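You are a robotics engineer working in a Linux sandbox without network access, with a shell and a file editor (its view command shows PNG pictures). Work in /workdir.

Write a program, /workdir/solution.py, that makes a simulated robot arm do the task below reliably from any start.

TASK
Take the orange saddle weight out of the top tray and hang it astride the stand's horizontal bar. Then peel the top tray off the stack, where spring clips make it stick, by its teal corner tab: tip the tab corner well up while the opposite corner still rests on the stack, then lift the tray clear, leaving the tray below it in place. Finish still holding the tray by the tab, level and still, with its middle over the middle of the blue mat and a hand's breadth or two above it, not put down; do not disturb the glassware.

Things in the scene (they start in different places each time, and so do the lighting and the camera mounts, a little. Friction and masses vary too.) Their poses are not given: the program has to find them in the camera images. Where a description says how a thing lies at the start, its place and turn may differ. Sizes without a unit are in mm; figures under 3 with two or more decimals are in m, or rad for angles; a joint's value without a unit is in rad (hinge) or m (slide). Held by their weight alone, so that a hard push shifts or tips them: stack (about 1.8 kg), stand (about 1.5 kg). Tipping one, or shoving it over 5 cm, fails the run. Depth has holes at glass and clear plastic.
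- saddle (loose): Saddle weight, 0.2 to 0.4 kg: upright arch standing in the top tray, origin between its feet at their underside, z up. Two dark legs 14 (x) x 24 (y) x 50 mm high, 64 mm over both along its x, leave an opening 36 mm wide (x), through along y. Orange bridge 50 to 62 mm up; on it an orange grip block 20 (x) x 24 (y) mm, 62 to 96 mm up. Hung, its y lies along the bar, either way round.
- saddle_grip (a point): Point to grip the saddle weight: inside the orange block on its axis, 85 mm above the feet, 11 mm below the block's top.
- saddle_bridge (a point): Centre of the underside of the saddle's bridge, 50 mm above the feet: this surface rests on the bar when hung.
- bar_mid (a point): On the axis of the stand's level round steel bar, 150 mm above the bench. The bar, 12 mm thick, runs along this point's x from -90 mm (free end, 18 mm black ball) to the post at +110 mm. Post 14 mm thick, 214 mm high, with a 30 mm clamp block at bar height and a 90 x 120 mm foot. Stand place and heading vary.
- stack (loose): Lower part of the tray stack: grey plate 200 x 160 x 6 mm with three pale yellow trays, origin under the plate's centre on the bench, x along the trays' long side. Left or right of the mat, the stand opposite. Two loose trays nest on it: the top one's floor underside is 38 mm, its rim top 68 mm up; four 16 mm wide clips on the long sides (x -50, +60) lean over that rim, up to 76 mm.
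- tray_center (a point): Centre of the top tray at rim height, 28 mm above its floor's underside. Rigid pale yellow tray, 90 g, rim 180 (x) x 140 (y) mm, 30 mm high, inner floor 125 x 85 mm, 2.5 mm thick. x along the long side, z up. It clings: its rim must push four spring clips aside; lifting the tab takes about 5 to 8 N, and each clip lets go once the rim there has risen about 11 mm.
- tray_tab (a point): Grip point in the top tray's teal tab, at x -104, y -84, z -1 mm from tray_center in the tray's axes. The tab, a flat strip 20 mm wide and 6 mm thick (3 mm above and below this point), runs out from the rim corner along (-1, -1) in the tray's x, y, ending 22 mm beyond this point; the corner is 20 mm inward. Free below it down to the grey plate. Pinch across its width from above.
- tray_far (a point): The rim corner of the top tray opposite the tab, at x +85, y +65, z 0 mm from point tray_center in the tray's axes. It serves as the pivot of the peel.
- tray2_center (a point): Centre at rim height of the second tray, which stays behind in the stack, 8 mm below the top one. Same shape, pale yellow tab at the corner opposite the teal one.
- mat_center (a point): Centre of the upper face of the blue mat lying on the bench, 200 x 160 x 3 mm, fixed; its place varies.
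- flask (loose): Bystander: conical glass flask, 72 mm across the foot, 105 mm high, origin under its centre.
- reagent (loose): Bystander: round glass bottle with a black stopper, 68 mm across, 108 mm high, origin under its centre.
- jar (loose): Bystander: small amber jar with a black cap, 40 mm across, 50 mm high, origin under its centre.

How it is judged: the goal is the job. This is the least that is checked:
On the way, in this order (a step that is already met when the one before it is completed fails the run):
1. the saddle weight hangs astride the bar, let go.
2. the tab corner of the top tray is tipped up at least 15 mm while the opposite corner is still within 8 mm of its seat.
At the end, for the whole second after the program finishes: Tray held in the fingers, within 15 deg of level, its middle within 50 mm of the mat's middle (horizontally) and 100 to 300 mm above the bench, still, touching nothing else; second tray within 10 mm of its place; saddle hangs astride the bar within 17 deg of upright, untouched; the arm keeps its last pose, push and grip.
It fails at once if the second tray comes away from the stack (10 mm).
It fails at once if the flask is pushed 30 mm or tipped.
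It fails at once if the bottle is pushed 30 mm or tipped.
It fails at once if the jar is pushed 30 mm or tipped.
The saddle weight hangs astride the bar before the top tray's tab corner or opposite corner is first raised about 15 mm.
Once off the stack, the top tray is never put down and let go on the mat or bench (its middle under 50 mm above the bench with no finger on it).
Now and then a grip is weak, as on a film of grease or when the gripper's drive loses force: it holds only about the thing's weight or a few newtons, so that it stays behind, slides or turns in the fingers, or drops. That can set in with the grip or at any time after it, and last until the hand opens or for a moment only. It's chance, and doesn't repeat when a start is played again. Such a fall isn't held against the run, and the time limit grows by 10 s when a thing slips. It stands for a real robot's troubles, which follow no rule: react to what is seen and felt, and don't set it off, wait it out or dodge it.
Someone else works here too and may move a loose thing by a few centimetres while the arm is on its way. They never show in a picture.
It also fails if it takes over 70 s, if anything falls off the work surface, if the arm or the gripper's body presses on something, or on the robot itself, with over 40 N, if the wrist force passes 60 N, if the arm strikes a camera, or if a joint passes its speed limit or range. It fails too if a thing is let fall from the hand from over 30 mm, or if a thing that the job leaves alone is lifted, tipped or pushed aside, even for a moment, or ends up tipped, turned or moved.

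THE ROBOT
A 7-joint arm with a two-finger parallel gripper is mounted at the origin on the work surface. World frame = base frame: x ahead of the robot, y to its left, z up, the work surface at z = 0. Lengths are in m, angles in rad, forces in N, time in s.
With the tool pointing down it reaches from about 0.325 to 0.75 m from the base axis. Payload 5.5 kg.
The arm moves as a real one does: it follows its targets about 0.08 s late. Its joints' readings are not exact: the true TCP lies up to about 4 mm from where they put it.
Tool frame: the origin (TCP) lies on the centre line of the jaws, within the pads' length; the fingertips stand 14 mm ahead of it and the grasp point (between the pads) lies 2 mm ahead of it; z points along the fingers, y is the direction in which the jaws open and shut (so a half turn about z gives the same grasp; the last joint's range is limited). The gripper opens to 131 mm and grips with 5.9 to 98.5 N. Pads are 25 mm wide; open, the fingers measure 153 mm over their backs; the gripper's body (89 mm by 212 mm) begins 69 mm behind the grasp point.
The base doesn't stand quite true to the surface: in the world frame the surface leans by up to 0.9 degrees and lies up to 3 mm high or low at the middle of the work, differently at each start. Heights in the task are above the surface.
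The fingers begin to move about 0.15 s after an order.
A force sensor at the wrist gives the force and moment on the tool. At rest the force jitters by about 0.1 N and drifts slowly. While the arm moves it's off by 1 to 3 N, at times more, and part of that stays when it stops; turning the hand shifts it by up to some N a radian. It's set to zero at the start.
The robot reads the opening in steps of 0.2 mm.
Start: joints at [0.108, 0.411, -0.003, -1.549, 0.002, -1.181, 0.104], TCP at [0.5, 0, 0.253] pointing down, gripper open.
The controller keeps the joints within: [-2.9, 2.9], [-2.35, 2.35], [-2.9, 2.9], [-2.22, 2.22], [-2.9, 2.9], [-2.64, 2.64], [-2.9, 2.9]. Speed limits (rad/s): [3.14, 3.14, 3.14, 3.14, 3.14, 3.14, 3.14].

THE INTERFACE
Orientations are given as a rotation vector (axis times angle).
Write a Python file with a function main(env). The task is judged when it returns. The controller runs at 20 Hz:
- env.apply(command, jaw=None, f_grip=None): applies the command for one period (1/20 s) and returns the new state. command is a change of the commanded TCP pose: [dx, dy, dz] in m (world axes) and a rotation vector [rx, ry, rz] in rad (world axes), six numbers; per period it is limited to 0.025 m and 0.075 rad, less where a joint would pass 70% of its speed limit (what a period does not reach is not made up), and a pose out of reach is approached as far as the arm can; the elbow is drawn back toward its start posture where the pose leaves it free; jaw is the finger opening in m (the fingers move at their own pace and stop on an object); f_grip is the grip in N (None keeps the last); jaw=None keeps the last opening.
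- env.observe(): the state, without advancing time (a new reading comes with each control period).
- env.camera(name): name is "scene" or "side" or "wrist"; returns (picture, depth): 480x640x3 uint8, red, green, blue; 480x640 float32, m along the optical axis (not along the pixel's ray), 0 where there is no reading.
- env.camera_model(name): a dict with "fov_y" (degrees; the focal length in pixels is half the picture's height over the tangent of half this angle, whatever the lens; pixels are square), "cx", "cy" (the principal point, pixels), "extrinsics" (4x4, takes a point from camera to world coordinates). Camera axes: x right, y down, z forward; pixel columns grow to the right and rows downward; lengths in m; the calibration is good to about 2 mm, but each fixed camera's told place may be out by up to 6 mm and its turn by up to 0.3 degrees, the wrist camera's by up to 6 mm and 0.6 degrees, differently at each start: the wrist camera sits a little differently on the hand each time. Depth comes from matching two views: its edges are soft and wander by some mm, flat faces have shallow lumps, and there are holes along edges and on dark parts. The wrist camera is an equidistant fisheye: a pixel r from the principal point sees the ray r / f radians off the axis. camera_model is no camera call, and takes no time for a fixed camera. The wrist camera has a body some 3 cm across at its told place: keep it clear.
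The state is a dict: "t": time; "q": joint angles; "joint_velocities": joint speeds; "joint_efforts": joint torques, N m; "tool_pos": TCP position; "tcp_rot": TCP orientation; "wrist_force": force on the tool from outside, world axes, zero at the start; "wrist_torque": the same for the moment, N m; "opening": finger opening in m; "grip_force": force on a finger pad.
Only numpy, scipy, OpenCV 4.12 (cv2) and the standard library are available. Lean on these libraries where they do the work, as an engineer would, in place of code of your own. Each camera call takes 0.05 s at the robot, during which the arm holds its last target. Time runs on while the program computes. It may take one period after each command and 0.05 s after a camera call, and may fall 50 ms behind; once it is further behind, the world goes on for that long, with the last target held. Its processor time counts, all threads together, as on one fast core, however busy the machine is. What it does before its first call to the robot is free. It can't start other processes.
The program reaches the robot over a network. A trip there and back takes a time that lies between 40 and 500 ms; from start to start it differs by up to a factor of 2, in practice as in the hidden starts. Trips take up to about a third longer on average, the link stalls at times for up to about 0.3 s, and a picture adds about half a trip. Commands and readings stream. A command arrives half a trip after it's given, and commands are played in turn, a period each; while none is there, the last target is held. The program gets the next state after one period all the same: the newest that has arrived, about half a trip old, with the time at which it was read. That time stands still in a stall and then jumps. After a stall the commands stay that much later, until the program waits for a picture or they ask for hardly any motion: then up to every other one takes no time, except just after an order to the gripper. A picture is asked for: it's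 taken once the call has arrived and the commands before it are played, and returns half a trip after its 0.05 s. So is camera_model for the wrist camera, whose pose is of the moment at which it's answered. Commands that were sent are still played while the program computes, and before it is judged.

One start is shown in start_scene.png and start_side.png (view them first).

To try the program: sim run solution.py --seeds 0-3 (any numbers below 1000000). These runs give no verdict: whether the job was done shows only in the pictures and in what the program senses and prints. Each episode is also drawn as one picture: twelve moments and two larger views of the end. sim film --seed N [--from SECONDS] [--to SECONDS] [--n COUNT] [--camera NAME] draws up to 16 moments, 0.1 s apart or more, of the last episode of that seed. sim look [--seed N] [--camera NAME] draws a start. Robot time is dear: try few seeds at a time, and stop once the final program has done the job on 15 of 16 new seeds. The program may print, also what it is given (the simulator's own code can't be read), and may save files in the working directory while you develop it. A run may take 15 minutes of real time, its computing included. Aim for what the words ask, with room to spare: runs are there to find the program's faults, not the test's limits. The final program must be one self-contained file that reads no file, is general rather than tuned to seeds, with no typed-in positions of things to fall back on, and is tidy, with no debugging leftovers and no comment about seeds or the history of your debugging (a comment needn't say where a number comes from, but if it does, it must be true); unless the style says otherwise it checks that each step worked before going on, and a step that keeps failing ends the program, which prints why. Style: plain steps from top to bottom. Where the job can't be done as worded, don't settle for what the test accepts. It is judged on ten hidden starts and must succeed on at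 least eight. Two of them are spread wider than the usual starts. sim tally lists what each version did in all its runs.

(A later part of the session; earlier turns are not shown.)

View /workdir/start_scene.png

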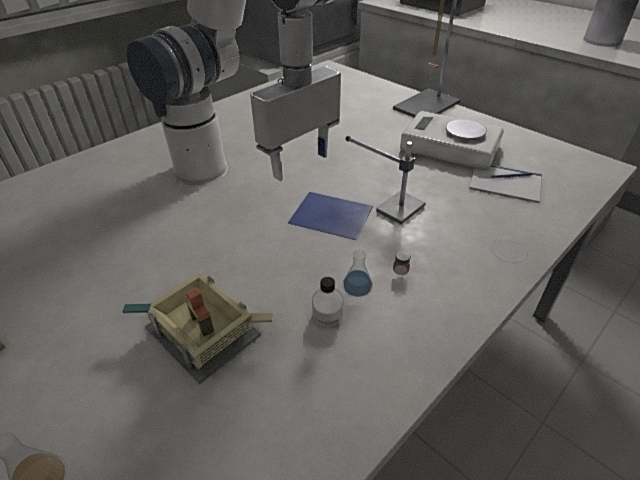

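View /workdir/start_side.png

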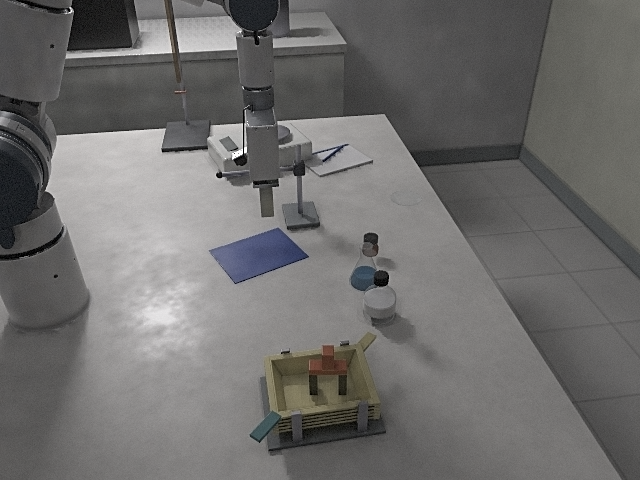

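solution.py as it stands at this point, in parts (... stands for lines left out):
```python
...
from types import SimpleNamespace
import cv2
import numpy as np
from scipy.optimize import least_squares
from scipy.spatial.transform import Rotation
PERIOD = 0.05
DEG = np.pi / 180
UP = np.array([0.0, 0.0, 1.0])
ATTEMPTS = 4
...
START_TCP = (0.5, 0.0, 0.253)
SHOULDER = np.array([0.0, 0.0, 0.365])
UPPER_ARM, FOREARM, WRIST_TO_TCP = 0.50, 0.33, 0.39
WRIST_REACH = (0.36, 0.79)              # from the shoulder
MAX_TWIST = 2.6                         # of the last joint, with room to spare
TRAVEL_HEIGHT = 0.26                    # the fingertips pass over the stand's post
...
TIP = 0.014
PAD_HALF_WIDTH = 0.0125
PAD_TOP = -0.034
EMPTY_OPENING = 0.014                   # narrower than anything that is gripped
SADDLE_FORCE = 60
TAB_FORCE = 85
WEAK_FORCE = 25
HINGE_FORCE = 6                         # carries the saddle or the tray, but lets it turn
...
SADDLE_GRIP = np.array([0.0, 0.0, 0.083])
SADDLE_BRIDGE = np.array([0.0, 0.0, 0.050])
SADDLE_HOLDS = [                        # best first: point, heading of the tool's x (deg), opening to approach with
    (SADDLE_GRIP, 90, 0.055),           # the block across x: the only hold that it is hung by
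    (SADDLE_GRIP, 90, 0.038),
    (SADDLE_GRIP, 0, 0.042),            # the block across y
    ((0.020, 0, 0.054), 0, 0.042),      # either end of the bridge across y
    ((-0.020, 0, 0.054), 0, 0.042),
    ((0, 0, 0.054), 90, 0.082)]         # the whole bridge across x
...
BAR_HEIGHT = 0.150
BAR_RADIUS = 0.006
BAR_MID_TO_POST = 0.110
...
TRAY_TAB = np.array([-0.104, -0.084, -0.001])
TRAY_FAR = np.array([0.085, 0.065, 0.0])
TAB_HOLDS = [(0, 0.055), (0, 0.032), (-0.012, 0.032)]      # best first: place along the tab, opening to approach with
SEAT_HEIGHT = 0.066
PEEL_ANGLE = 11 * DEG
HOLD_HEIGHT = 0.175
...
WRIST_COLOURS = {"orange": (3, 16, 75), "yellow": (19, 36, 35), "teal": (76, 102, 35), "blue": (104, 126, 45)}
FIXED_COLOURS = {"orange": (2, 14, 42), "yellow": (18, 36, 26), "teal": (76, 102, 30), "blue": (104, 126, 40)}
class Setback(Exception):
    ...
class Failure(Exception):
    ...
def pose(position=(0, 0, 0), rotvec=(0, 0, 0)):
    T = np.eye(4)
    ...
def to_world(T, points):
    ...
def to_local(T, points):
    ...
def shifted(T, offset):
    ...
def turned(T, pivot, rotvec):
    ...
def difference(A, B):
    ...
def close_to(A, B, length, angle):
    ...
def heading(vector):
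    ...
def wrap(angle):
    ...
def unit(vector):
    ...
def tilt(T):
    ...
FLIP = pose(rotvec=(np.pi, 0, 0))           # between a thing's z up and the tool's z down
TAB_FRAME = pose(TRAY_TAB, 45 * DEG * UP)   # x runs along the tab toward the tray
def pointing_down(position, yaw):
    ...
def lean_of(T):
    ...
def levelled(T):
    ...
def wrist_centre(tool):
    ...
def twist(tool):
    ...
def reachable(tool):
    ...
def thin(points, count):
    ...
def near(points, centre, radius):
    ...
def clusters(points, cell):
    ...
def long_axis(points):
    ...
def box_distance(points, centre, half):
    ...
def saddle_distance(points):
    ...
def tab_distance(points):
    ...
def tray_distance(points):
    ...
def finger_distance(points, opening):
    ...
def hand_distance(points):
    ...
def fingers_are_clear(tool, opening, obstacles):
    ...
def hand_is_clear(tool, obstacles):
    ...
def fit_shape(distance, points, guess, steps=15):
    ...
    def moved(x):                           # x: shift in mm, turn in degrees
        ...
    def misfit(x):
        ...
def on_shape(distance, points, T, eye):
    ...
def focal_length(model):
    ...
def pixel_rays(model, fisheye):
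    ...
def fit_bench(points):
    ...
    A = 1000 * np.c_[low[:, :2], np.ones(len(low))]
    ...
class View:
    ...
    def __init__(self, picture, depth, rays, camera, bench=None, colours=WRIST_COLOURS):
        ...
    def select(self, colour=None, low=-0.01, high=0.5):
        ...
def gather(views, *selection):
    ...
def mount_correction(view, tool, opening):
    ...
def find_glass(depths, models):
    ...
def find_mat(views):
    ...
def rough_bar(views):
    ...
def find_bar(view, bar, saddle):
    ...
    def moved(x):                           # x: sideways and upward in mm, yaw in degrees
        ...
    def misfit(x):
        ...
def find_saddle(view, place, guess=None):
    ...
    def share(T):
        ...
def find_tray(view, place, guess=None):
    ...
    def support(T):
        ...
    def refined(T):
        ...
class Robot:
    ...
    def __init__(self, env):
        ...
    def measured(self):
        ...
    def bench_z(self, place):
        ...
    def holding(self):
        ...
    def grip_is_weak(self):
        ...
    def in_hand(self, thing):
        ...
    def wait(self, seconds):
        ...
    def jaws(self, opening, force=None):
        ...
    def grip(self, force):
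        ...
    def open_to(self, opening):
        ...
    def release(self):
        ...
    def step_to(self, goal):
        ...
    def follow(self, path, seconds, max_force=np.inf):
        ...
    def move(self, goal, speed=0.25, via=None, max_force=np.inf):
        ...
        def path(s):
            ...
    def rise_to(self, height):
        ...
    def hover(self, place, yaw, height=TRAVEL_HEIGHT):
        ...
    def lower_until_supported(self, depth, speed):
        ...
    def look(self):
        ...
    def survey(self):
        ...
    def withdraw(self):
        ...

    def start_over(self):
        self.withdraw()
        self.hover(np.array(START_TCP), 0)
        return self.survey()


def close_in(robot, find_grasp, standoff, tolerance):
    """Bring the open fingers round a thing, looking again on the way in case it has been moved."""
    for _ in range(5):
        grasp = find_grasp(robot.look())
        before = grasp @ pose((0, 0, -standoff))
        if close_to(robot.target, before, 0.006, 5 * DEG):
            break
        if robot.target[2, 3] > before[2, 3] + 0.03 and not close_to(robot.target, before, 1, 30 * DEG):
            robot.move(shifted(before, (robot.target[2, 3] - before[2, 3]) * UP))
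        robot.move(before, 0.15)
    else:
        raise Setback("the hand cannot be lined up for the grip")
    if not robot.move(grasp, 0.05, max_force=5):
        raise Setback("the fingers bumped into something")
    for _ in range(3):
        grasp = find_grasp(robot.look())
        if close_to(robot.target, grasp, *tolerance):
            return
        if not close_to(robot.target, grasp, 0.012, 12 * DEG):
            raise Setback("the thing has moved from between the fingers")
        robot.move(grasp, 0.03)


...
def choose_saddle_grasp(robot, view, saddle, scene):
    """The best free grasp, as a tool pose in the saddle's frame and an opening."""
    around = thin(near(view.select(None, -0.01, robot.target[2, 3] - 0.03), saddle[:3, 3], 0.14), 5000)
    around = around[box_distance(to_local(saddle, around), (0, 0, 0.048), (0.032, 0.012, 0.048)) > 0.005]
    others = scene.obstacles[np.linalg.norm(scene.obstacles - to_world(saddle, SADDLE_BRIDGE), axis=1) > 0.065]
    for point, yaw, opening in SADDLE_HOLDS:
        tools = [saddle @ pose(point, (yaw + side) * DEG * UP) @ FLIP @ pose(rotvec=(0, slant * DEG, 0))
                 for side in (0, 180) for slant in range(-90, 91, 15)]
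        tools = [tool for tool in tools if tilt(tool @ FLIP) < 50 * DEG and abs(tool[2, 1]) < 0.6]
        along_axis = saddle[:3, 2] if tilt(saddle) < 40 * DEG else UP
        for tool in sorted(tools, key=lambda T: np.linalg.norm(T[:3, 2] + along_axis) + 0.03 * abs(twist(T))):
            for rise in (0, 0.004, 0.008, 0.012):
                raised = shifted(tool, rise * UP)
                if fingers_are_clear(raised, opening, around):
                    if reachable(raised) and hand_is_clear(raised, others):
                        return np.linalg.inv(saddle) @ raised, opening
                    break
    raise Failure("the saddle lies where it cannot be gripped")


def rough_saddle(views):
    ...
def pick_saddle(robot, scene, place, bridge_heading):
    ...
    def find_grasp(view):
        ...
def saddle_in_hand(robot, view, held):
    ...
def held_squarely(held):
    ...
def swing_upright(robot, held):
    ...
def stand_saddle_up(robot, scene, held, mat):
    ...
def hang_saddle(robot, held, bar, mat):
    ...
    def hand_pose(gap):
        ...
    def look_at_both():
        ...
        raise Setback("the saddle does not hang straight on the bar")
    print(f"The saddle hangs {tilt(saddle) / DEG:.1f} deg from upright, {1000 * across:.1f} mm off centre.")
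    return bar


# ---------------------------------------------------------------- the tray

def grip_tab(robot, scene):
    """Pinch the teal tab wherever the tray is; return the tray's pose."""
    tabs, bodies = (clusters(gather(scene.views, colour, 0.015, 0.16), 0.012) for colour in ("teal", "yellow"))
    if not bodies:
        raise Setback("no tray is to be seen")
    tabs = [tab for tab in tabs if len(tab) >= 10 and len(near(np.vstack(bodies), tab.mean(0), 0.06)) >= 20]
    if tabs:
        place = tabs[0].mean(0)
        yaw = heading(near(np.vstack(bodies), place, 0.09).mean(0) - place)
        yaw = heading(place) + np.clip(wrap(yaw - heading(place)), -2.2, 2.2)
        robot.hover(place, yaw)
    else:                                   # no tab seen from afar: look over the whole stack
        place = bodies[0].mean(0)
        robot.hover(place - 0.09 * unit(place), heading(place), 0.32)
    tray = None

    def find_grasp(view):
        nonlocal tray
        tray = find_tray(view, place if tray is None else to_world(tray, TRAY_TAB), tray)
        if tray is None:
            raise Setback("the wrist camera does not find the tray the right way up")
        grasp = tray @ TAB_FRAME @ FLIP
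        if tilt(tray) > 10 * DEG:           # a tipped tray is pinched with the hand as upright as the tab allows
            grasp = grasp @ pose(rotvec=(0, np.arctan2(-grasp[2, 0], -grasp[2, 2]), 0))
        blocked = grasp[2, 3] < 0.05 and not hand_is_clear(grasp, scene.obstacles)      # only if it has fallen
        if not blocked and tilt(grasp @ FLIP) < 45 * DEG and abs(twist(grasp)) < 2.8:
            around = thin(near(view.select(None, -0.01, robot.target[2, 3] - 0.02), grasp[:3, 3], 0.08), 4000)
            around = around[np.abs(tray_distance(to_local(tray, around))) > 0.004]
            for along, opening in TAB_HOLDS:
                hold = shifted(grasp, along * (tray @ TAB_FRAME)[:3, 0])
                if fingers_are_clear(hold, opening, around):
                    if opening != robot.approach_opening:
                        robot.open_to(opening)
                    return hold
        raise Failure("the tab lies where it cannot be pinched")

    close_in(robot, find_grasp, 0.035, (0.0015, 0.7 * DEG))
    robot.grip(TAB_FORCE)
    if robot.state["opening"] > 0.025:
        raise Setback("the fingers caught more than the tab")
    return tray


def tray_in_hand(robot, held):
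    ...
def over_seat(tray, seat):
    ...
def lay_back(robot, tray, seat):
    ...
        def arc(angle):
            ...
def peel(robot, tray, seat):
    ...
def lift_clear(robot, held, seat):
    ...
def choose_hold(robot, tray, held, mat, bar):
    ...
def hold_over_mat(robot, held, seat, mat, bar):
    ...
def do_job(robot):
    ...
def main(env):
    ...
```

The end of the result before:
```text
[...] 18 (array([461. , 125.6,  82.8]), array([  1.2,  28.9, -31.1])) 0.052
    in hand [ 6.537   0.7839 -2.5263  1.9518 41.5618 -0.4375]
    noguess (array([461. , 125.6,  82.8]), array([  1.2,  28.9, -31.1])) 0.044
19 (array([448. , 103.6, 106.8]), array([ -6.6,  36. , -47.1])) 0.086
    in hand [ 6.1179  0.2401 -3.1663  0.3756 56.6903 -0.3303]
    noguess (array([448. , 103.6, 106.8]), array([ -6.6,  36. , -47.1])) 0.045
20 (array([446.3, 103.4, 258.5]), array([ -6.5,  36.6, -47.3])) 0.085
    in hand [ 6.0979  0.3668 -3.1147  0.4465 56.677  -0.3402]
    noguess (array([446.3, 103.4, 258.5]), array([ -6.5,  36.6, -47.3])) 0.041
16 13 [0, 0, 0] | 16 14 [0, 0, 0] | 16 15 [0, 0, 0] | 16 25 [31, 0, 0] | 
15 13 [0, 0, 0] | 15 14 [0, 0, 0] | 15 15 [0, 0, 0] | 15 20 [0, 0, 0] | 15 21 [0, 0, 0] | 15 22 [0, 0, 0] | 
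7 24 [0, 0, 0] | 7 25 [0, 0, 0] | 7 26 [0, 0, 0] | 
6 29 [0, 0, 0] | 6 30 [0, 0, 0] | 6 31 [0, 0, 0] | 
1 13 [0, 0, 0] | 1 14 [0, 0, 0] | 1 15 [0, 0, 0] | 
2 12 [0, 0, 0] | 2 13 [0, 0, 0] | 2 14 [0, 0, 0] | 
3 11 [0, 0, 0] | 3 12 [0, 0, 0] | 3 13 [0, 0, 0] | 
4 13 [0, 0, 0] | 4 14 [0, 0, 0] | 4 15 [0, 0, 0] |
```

```bash
cd /workdir; python3 - <<'E'
s=open('solution.py').read()
def rep(a,b):
    global s
    assert s.count(a)==1,a
    s=s.replace(a,b)
rep('''def close_in(''','''def surroundings(robot, view, place):
    """The points of a wrist view round a place, below the robot's own fingers."""
    points = near(view.select(), place, 0.13)
    return thin(points[points[:, 2] < robot.target[2, 3] - 0.025], 6000)


def close_in(''')
rep("around = thin(near(view.select(None, -0.01, robot.target[2, 3] - 0.03), saddle[:3, 3], 0.14), 5000)","around = surroundings(robot, view, to_world(saddle, SADDLE_BRIDGE))")
a=s.index("    tray = None\n\n    def find_grasp");b=s.index("    close_in(robot, find_grasp, 0.035")
s=s[:a]+'''    tray = grasp = None

    def find_grasp(view):
        nonlocal tray, grasp
        found = find_tray(view, place if tray is None else to_world(tray, TRAY_TAB), tray)
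        if found is None:
            raise Setback("the wrist camera does not find the tray the right way up")
        if tray is None or not close_to(tray, found, 0.015, 15 * DEG):
            grasp, opening = choose_tab_grasp(robot, view, found, scene)
            robot.open_to(opening)
        tray = found
        return tray @ grasp

'''+s[b:]
rep('''def grip_tab(''','''def choose_tab_grasp(robot, view, tray, scene):
    """A free pinch on the tab, as a tool pose in the tray's frame and an opening."""
    around = surroundings(robot, view, to_world(tray, TRAY_TAB))
    around = around[np.abs(tray_distance(to_local(tray, around))) > 0.004]
    for along, opening in TAB_HOLDS:
        tool = tray @ TAB_FRAME @ pose((along, 0, 0)) @ FLIP
        if tilt(tray) > 10 * DEG:           # a tipped tray is pinched with the hand as upright as the tab allows
            tool = tool @ pose(rotvec=(0, np.arctan2(-tool[2, 0], -tool[2, 2]), 0))
        room = tool[2, 3] > 0.05 or hand_is_clear(tool, scene.obstacles)      # on the stack, it is above the glass
        if room and fingers_are_clear(tool, opening, around) and tilt(tool @ FLIP) < 45 * DEG and abs(twist(tool)) < 2.8:
            return np.linalg.inv(tray) @ tool, opening
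    raise Failure("the tab lies where it cannot be pinched")


def grip_tab(''')
open('solution.py','w').write(s)
E
sed -n '1,62p;470,790p' solution.py; awk 'length>120' solution.py
```

```text
"""Hang the saddle weight on the stand's bar, then peel the top tray off the stack and hold it over the mat.

The fixed cameras say roughly where things are. The wrist camera, calibrated on the fingers, gives the poses
for gripping and checks each step. Poses are 4x4 matrices in the world frame; lengths in m, angles in rad.
"""
from types import SimpleNamespace

import cv2
import numpy as np
from scipy.optimize import least_squares
from scipy.spatial.transform import Rotation

PERIOD = 0.05
DEG = np.pi / 180
UP = np.array([0.0, 0.0, 1.0])
ATTEMPTS = 4

# Arm.
START_TCP = (0.5, 0.0, 0.253)
SHOULDER = np.array([0.0, 0.0, 0.365])
UPPER_ARM, FOREARM, WRIST_TO_TCP = 0.50, 0.33, 0.39
WRIST_REACH = (0.36, 0.79)              # from the shoulder
MAX_TWIST = 2.6                         # of the last joint, with room to spare
TRAVEL_HEIGHT = 0.26                    # the fingertips pass over the stand's post

# Gripper, in the tool frame.
TIP = 0.014
PAD_HALF_WIDTH = 0.0125
PAD_TOP = -0.034
EMPTY_OPENING = 0.014                   # narrower than anything that is gripped
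SADDLE_FORCE = 60
TAB_FORCE = 85
WEAK_FORCE = 25
HINGE_FORCE = 6                         # carries the saddle or the tray, but lets it turn

# Saddle, in its own frame.
SADDLE_GRIP = np.array([0.0, 0.0, 0.083])
SADDLE_BRIDGE = np.array([0.0, 0.0, 0.050])
SADDLE_HOLDS = [                        # best first: point, heading of the tool's x (deg), opening to approach with
    (SADDLE_GRIP, 90, 0.055),           # the block across x: the only hold that it is hung by
    (SADDLE_GRIP, 90, 0.038),
    (SADDLE_GRIP, 0, 0.042),            # the block across y
    ((0.020, 0, 0.054), 0, 0.042),      # either end of the bridge across y
    ((-0.020, 0, 0.054), 0, 0.042),
    ((0, 0, 0.054), 90, 0.082)]         # the whole bridge across x

# Stand.
BAR_HEIGHT = 0.150
BAR_RADIUS = 0.006
BAR_MID_TO_POST = 0.110

# Tray, from its centre.
TRAY_TAB = np.array([-0.104, -0.084, -0.001])
TRAY_FAR = np.array([0.085, 0.065, 0.0])
TAB_HOLDS = [(0, 0.055), (0, 0.032), (-0.012, 0.032)]      # best first: place along the tab, opening to approach with
SEAT_HEIGHT = 0.066
PEEL_ANGLE = 11 * DEG
HOLD_HEIGHT = 0.175

# OpenCV hue range and least saturation, after white balance on the bench. From afar, glare washes colours out.
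WRIST_COLOURS = {"orange": (3, 16, 75), "yellow": (19, 36, 35), "teal": (76, 102, 35), "blue": (104, 126, 45)}
FIXED_COLOURS = {"orange": (2, 14, 42), "yellow": (18, 36, 26), "teal": (76, 102, 30), "blue": (104, 126, 40)}
        self.has_moved = False
        self.approach_opening = self.state["opening"]
        model = env.camera_model("wrist")
        self.rays = pixel_rays(model, fisheye=True)
        tool = self.measured()
        self.mount = np.linalg.inv(tool) @ model["extrinsics"]
        picture, depth = env.camera("wrist")
        view = View(picture, depth, self.rays, tool @ self.mount)
        self.mount = mount_correction(view, tool, self.state["opening"]) @ self.mount
        self.bench = View(picture, depth, self.rays, tool @ self.mount).bench

    def measured(self):
        return pose(self.state["tool_pos"], self.state["tcp_rot"])

    def bench_z(self, place):
        return self.bench @ (place[0], place[1], 1)

    def holding(self):
        return self.state["opening"] > EMPTY_OPENING

    def grip_is_weak(self):
        return self.state["grip_force"] < WEAK_FORCE

    def in_hand(self, thing):
        """A thing's pose in the tool frame."""
        return np.linalg.inv(self.measured()) @ thing

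    def wait(self, seconds):
        for _ in range(round(seconds / PERIOD)):
            self.state = self.env.apply(np.zeros(6))

    def jaws(self, opening, force=None):
        self.state = self.env.apply(np.zeros(6), jaw=opening, f_grip=force)

    def grip(self, force):
        """Close the fingers and check that they hold something firmly; a weak grip is taken again."""
        for _ in range(3):
            self.jaws(0.0, force)
            for _ in range(26):
                self.wait(PERIOD)
                if not self.holding():
                    raise Setback("the fingers closed on nothing")
                if not self.grip_is_weak():
                    self.wait(0.1)
                    return
            print("The grip is weak; gripping again.")
            self.release()
        raise Setback("the grip stays weak")

    def open_to(self, opening):
        self.approach_opening = opening
        self.jaws(opening)

    def release(self):
        self.jaws(self.approach_opening)
        for _ in range(30):
            self.wait(PERIOD)
            if abs(self.state["opening"] - self.approach_opening) < 0.003:
                break

    def step_to(self, goal):
        self.state = self.env.apply(difference(self.target, goal))
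        self.target, self.has_moved = goal, True

    def follow(self, path, seconds, max_force=np.inf):
        """Run along path(0..1), starting and stopping gently; say whether it got there.

        With max_force it backs off on a bump, or on losing what it holds. That is for slow moves only:
        in a fast one a stall of the link jolts as hard as a bump.
        """
        count = max(2, int(np.ceil(seconds / PERIOD)))
        force, passed = self.state["wrist_force"], [self.target]
        watch_grip = np.isfinite(max_force) and self.holding()
        for s in (1 - np.cos(np.pi * np.arange(1, count + 1) / count)) / 2:
            self.step_to(path(s))
            passed.append(self.target)
            if np.linalg.norm(self.state["wrist_force"] - force) > max_force or (watch_grip and not self.holding()):
                for earlier in passed[-2:-14:-1]:
                    self.step_to(earlier)
                return False
        return True

    def move(self, goal, speed=0.25, via=None, max_force=np.inf):
        """Move straight, or bending toward a point, turning the way that the last joint allows."""
        a, b = self.target @ FLIP, goal @ FLIP
        middle = (a[:3, 3] + b[:3, 3]) / 2 if via is None else via
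        lean_a, lean_b = lean_of(a), lean_of(b)
        yaw = heading(levelled(a)[:3, 0])
        turn = twist(goal) - twist(self.target) + heading(wrist_centre(goal)) - heading(wrist_centre(self.target))

        def path(s):
            position = (1 - s) ** 2 * a[:3, 3] + 2 * s * (1 - s) * middle + s ** 2 * b[:3, 3]
            return pose(position, (1 - s) * lean_a + s * lean_b) @ pointing_down((0, 0, 0), yaw + s * turn)

        length = np.linalg.norm(middle - a[:3, 3]) + np.linalg.norm(b[:3, 3] - middle)
        angle = np.hypot(turn, 1.5 * np.linalg.norm(lean_b - lean_a))
        seconds = max(length / speed, 2.6 * np.sqrt(length), angle / 0.9)
        return self.follow(path, seconds, max_force)

    def rise_to(self, height):
        if height > self.target[2, 3]:
            self.move(shifted(self.target, (height - self.target[2, 3]) * UP))

    def hover(self, place, yaw, height=TRAVEL_HEIGHT):
        """Point down over a place, or as near to it as the arm reaches."""
        reach = np.clip(np.linalg.norm(place[:2]), 0.34, 0.70)
        self.move(pointing_down(np.r_[reach * unit(place[:2]), height], yaw))

    def lower_until_supported(self, depth, speed):
        """Creep down until the weight in the hand is taken from it; say whether it was."""
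        self.wait(0.5)
        forces = []
        for _ in range(5):
            self.wait(PERIOD)
            forces.append(self.state["wrist_force"][2])
        step = speed * PERIOD * UP
        for _ in range(round(depth / step[2])):
            self.step_to(shifted(self.target, -step))
            if self.state["wrist_force"][2] - np.median(forces) > 1.2 or not self.holding():
                touched = self.state["tool_pos"][2]      # the arm leans on until it is told a little higher
                self.step_to(shifted(self.target, (touched + 0.002 - self.target[2, 3]) * UP))
                return True
        return False

    def look(self):
        """A wrist view at rest."""
        for pause in (0.35, 0.6):
            self.wait(pause)
            picture, depth = self.env.camera("wrist")
            self.state = self.env.observe()
            if not self.has_moved or close_to(self.target, self.measured(), 0.004, 0.7 * DEG):
                break
        else:                               # the arm fell short of a move: go on from where it is
            self.target = self.measured()
        return View(picture, depth, self.rays, self.measured() @ self.mount, self.bench)

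    def survey(self):
        """Views from all cameras with the hand where it started, and the points that stand up from the bench."""
        models = [self.env.camera_model(name) for name in ("scene", "side")]
        wrist = self.look()
        shots = [self.env.camera(name) for name in ("scene", "side")]
        fixed = [View(*shot, pixel_rays(model, fisheye=False), model["extrinsics"], colours=FIXED_COLOURS)
                 for shot, model in zip(shots, models)]
        glass = find_glass([depth for _, depth in shots], models)
        return SimpleNamespace(views=fixed + [wrist],
                               obstacles=np.vstack([thin(gather(fixed, None, 0.015, 0.22), 6000), glass]))

    def withdraw(self):
        """Open the hand, draw it back along the fingers and raise it."""
        self.release()
        if self.target[2, 3] < TRAVEL_HEIGHT - 0.02:
            self.move(self.target @ pose((0, 0, -0.04)), 0.1)
        self.rise_to(TRAVEL_HEIGHT)

    def start_over(self):
        self.withdraw()
        self.hover(np.array(START_TCP), 0)
        return self.survey()


def surroundings(robot, view, place):
    """The points of a wrist view round a place, below the robot's own fingers."""
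    points = near(view.select(), place, 0.13)
    return thin(points[points[:, 2] < robot.target[2, 3] - 0.025], 6000)


def close_in(robot, find_grasp, standoff, tolerance):
    """Bring the open fingers round a thing, looking again on the way in case it has been moved."""
    for _ in range(5):
        grasp = find_grasp(robot.look())
        before = grasp @ pose((0, 0, -standoff))
        if close_to(robot.target, before, 0.006, 5 * DEG):
            break
        if robot.target[2, 3] > before[2, 3] + 0.03 and not close_to(robot.target, before, 1, 30 * DEG):
            robot.move(shifted(before, (robot.target[2, 3] - before[2, 3]) * UP))
        robot.move(before, 0.15)
    else:
        raise Setback("the hand cannot be lined up for the grip")
    if not robot.move(grasp, 0.05, max_force=5):
        raise Setback("the fingers bumped into something")
    for _ in range(3):
        grasp = find_grasp(robot.look())
        if close_to(robot.target, grasp, *tolerance):
            return
        if not close_to(robot.target, grasp, 0.012, 12 * DEG):
            raise Setback("the thing has moved from between the fingers")
        robot.move(grasp, 0.03)


# ---------------------------------------------------------------- the saddle

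def choose_saddle_grasp(robot, view, saddle, scene):
    """The best free grasp, as a tool pose in the saddle's frame and an opening."""
    around = surroundings(robot, view, to_world(saddle, SADDLE_BRIDGE))
    around = around[box_distance(to_local(saddle, around), (0, 0, 0.048), (0.032, 0.012, 0.048)) > 0.005]
    others = scene.obstacles[np.linalg.norm(scene.obstacles - to_world(saddle, SADDLE_BRIDGE), axis=1) > 0.065]
    for point, yaw, opening in SADDLE_HOLDS:
        tools = [saddle @ pose(point, (yaw + side) * DEG * UP) @ FLIP @ pose(rotvec=(0, slant * DEG, 0))
                 for side in (0, 180) for slant in range(-90, 91, 15)]
        tools = [tool for tool in tools if tilt(tool @ FLIP) < 50 * DEG and abs(tool[2, 1]) < 0.6]
        along_axis = saddle[:3, 2] if tilt(saddle) < 40 * DEG else UP
        for tool in sorted(tools, key=lambda T: np.linalg.norm(T[:3, 2] + along_axis) + 0.03 * abs(twist(T))):
            for rise in (0, 0.004, 0.008, 0.012):
                raised = shifted(tool, rise * UP)
                if fingers_are_clear(raised, opening, around):
                    if reachable(raised) and hand_is_clear(raised, others):
                        return np.linalg.inv(saddle) @ raised, opening
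                    break
    raise Failure("the saddle lies where it cannot be gripped")


def rough_saddle(views):
    """Roughly where the saddle is, and the heading of its bridge."""
    groups = clusters(gather(views, "orange", 0.004, 0.22), 0.012)
    if not groups or len(groups[0]) < 15:
        raise Setback("the saddle is not to be seen")
    return groups[0].mean(0), heading(long_axis(groups[0]))


def pick_saddle(robot, scene, place, bridge_heading):
    """Grip the saddle, however it lies, and lift it a little; return its pose in the hand."""
    yaw = heading(place) + wrap(2 * (bridge_heading + np.pi / 2 - heading(place))) / 2
    robot.hover(place - 0.03 * np.array([np.cos(yaw), np.sin(yaw), 0]), yaw)
    saddle = grasp = None

    def find_grasp(view):
        nonlocal saddle, grasp
        found = find_saddle(view, place if saddle is None else saddle[:3, 3], saddle)
        if found is None:
            raise Setback("the wrist camera does not find the saddle")
        if tilt(found) < 4 * DEG:
            found = turned(found, to_world(found, SADDLE_GRIP), -lean_of(found))
        if saddle is None or not close_to(saddle, found, 0.015, 15 * DEG):
            grasp, opening = choose_saddle_grasp(robot, view, found, scene)
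            robot.open_to(opening)
        saddle = found
        return saddle @ grasp

    close_in(robot, find_grasp, 0.042, (0.0025, 2.5 * DEG))
    gripped = robot.in_hand(saddle)
    robot.grip(SADDLE_FORCE)
    low = robot.target
    robot.move(shifted(low, 0.025 * (saddle[:3, 2] if tilt(saddle) < 50 * DEG else UP)), 0.06)
    held = saddle_in_hand(robot, robot.look(), gripped)
    slid = np.linalg.norm(to_world(held, SADDLE_GRIP) - to_world(gripped, SADDLE_GRIP))
    if slid > 0.007 or not close_to(held, gripped, 1, 12 * DEG) or robot.grip_is_weak():
        robot.move(shifted(low, min(slid, 0.025) * UP), 0.03, max_force=5)
        raise Setback("the saddle is not firm in the fingers")
    return held


def saddle_in_hand(robot, view, held):
    """Check that the saddle is still held, and measure its pose in the hand afresh."""
    if not robot.holding():
        raise Setback("the saddle has slipped from the fingers")
    saddle = find_saddle(view, robot.target[:3, 3], robot.measured() @ held)
    if saddle is None:
        return held
    held = robot.in_hand(saddle)
    grip = to_world(held, SADDLE_GRIP)
    across = held[:3, np.argmax(np.abs(held[1, :2]))]      # the pads square and centre the block along this axis
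    square = Rotation.align_vectors((0, np.sign(across[1]), 0), across)[0].as_rotvec()
    return shifted(turned(held, grip, square), (0, -grip[1], 0))


def held_squarely(held):
    """Whether the saddle is held by its block, across x and about upright in the hand."""
    by_block = to_local(held, np.zeros(3))[2] > 0.07
    return by_block and abs(held[1, 0]) > 0.9 and held[2, 2] < -np.cos(20 * DEG)


def swing_upright(robot, held):
    """Lift a lying saddle in a light grip, so that its weight swings it feet down; return its pose in the hand."""
    robot.jaws(0.0, HINGE_FORCE)
    robot.wait(0.3)
    robot.move(shifted(robot.target, 0.085 * UP), 0.06)
    robot.jaws(0.0, SADDLE_FORCE)
    saddle = robot.target @ held
    guess = turned(saddle, robot.target[:3, 3], -0.5 * lean_of(saddle))
    return saddle_in_hand(robot, robot.look(), robot.in_hand(guess))


def stand_saddle_up(robot, scene, held, mat):
    """Set a saddle that is held askew on its feet on the mat; return its place and its bridge's heading."""
    others = scene.obstacles[np.linalg.norm(scene.obstacles - robot.target[:3, 3], axis=1) > 0.09]
    tools = [pose(mat, yaw * UP) @ np.linalg.inv(held) for yaw in np.arange(0, 360, 15) * DEG]
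    tools = [tool for tool in tools if reachable(tool) and hand_is_clear(tool, others)]
    if not tools:
        raise Failure("there is no room to stand the saddle up")
    upright = min(tools, key=lambda tool: abs(twist(tool) - twist(robot.target))) @ held
    robot.rise_to(0.22)
    robot.move(shifted(upright, 0.135 * UP) @ np.linalg.inv(held))
    robot.move(shifted(upright, 0.035 * UP) @ np.linalg.inv(held))
    held = saddle_in_hand(robot, robot.look(), held)
    robot.move(shifted(upright, 0.009 * UP) @ np.linalg.inv(held), 0.04, max_force=8)
    robot.lower_until_supported(0.016, 0.007)
    robot.withdraw()
    print("The saddle had fallen over and is stood up on the mat.")
    return to_world(upright, SADDLE_BRIDGE), heading(upright[:3, 0])


def hang_saddle(robot, held, bar, mat):
    """Carry the saddle to the bar, lower it on, let go and check how it hangs; return the bar's pose."""

    def hand_pose(gap):
        hung = [pose(bar[:3, 3] + (BAR_RADIUS + gap) * UP - SADDLE_BRIDGE, (heading(bar[:3, 0]) + side) * UP)
                for side in (np.pi / 2, -np.pi / 2)]
        return max((T @ np.linalg.inv(held) for T in hung), key=lambda tool: tool[:3, 0] @ bar[:3, 0])

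    def look_at_both():
        nonlocal held, bar
        for _ in range(3):
            view = robot.look()
            held = saddle_in_hand(robot, view, held)
            found = find_bar(view, bar, robot.measured() @ held)
            if found is not None:
                bar = found
                return
        raise Failure("the wrist camera does not find the bar")

    high, close, between = 0.085, 0.058, 0.042      # gaps under the bridge; the legs are 0.050 long
        if room and fingers_are_clear(tool, opening, around) and tilt(tool @ FLIP) < 45 * DEG and abs(twist(tool)) < 2.8:
```

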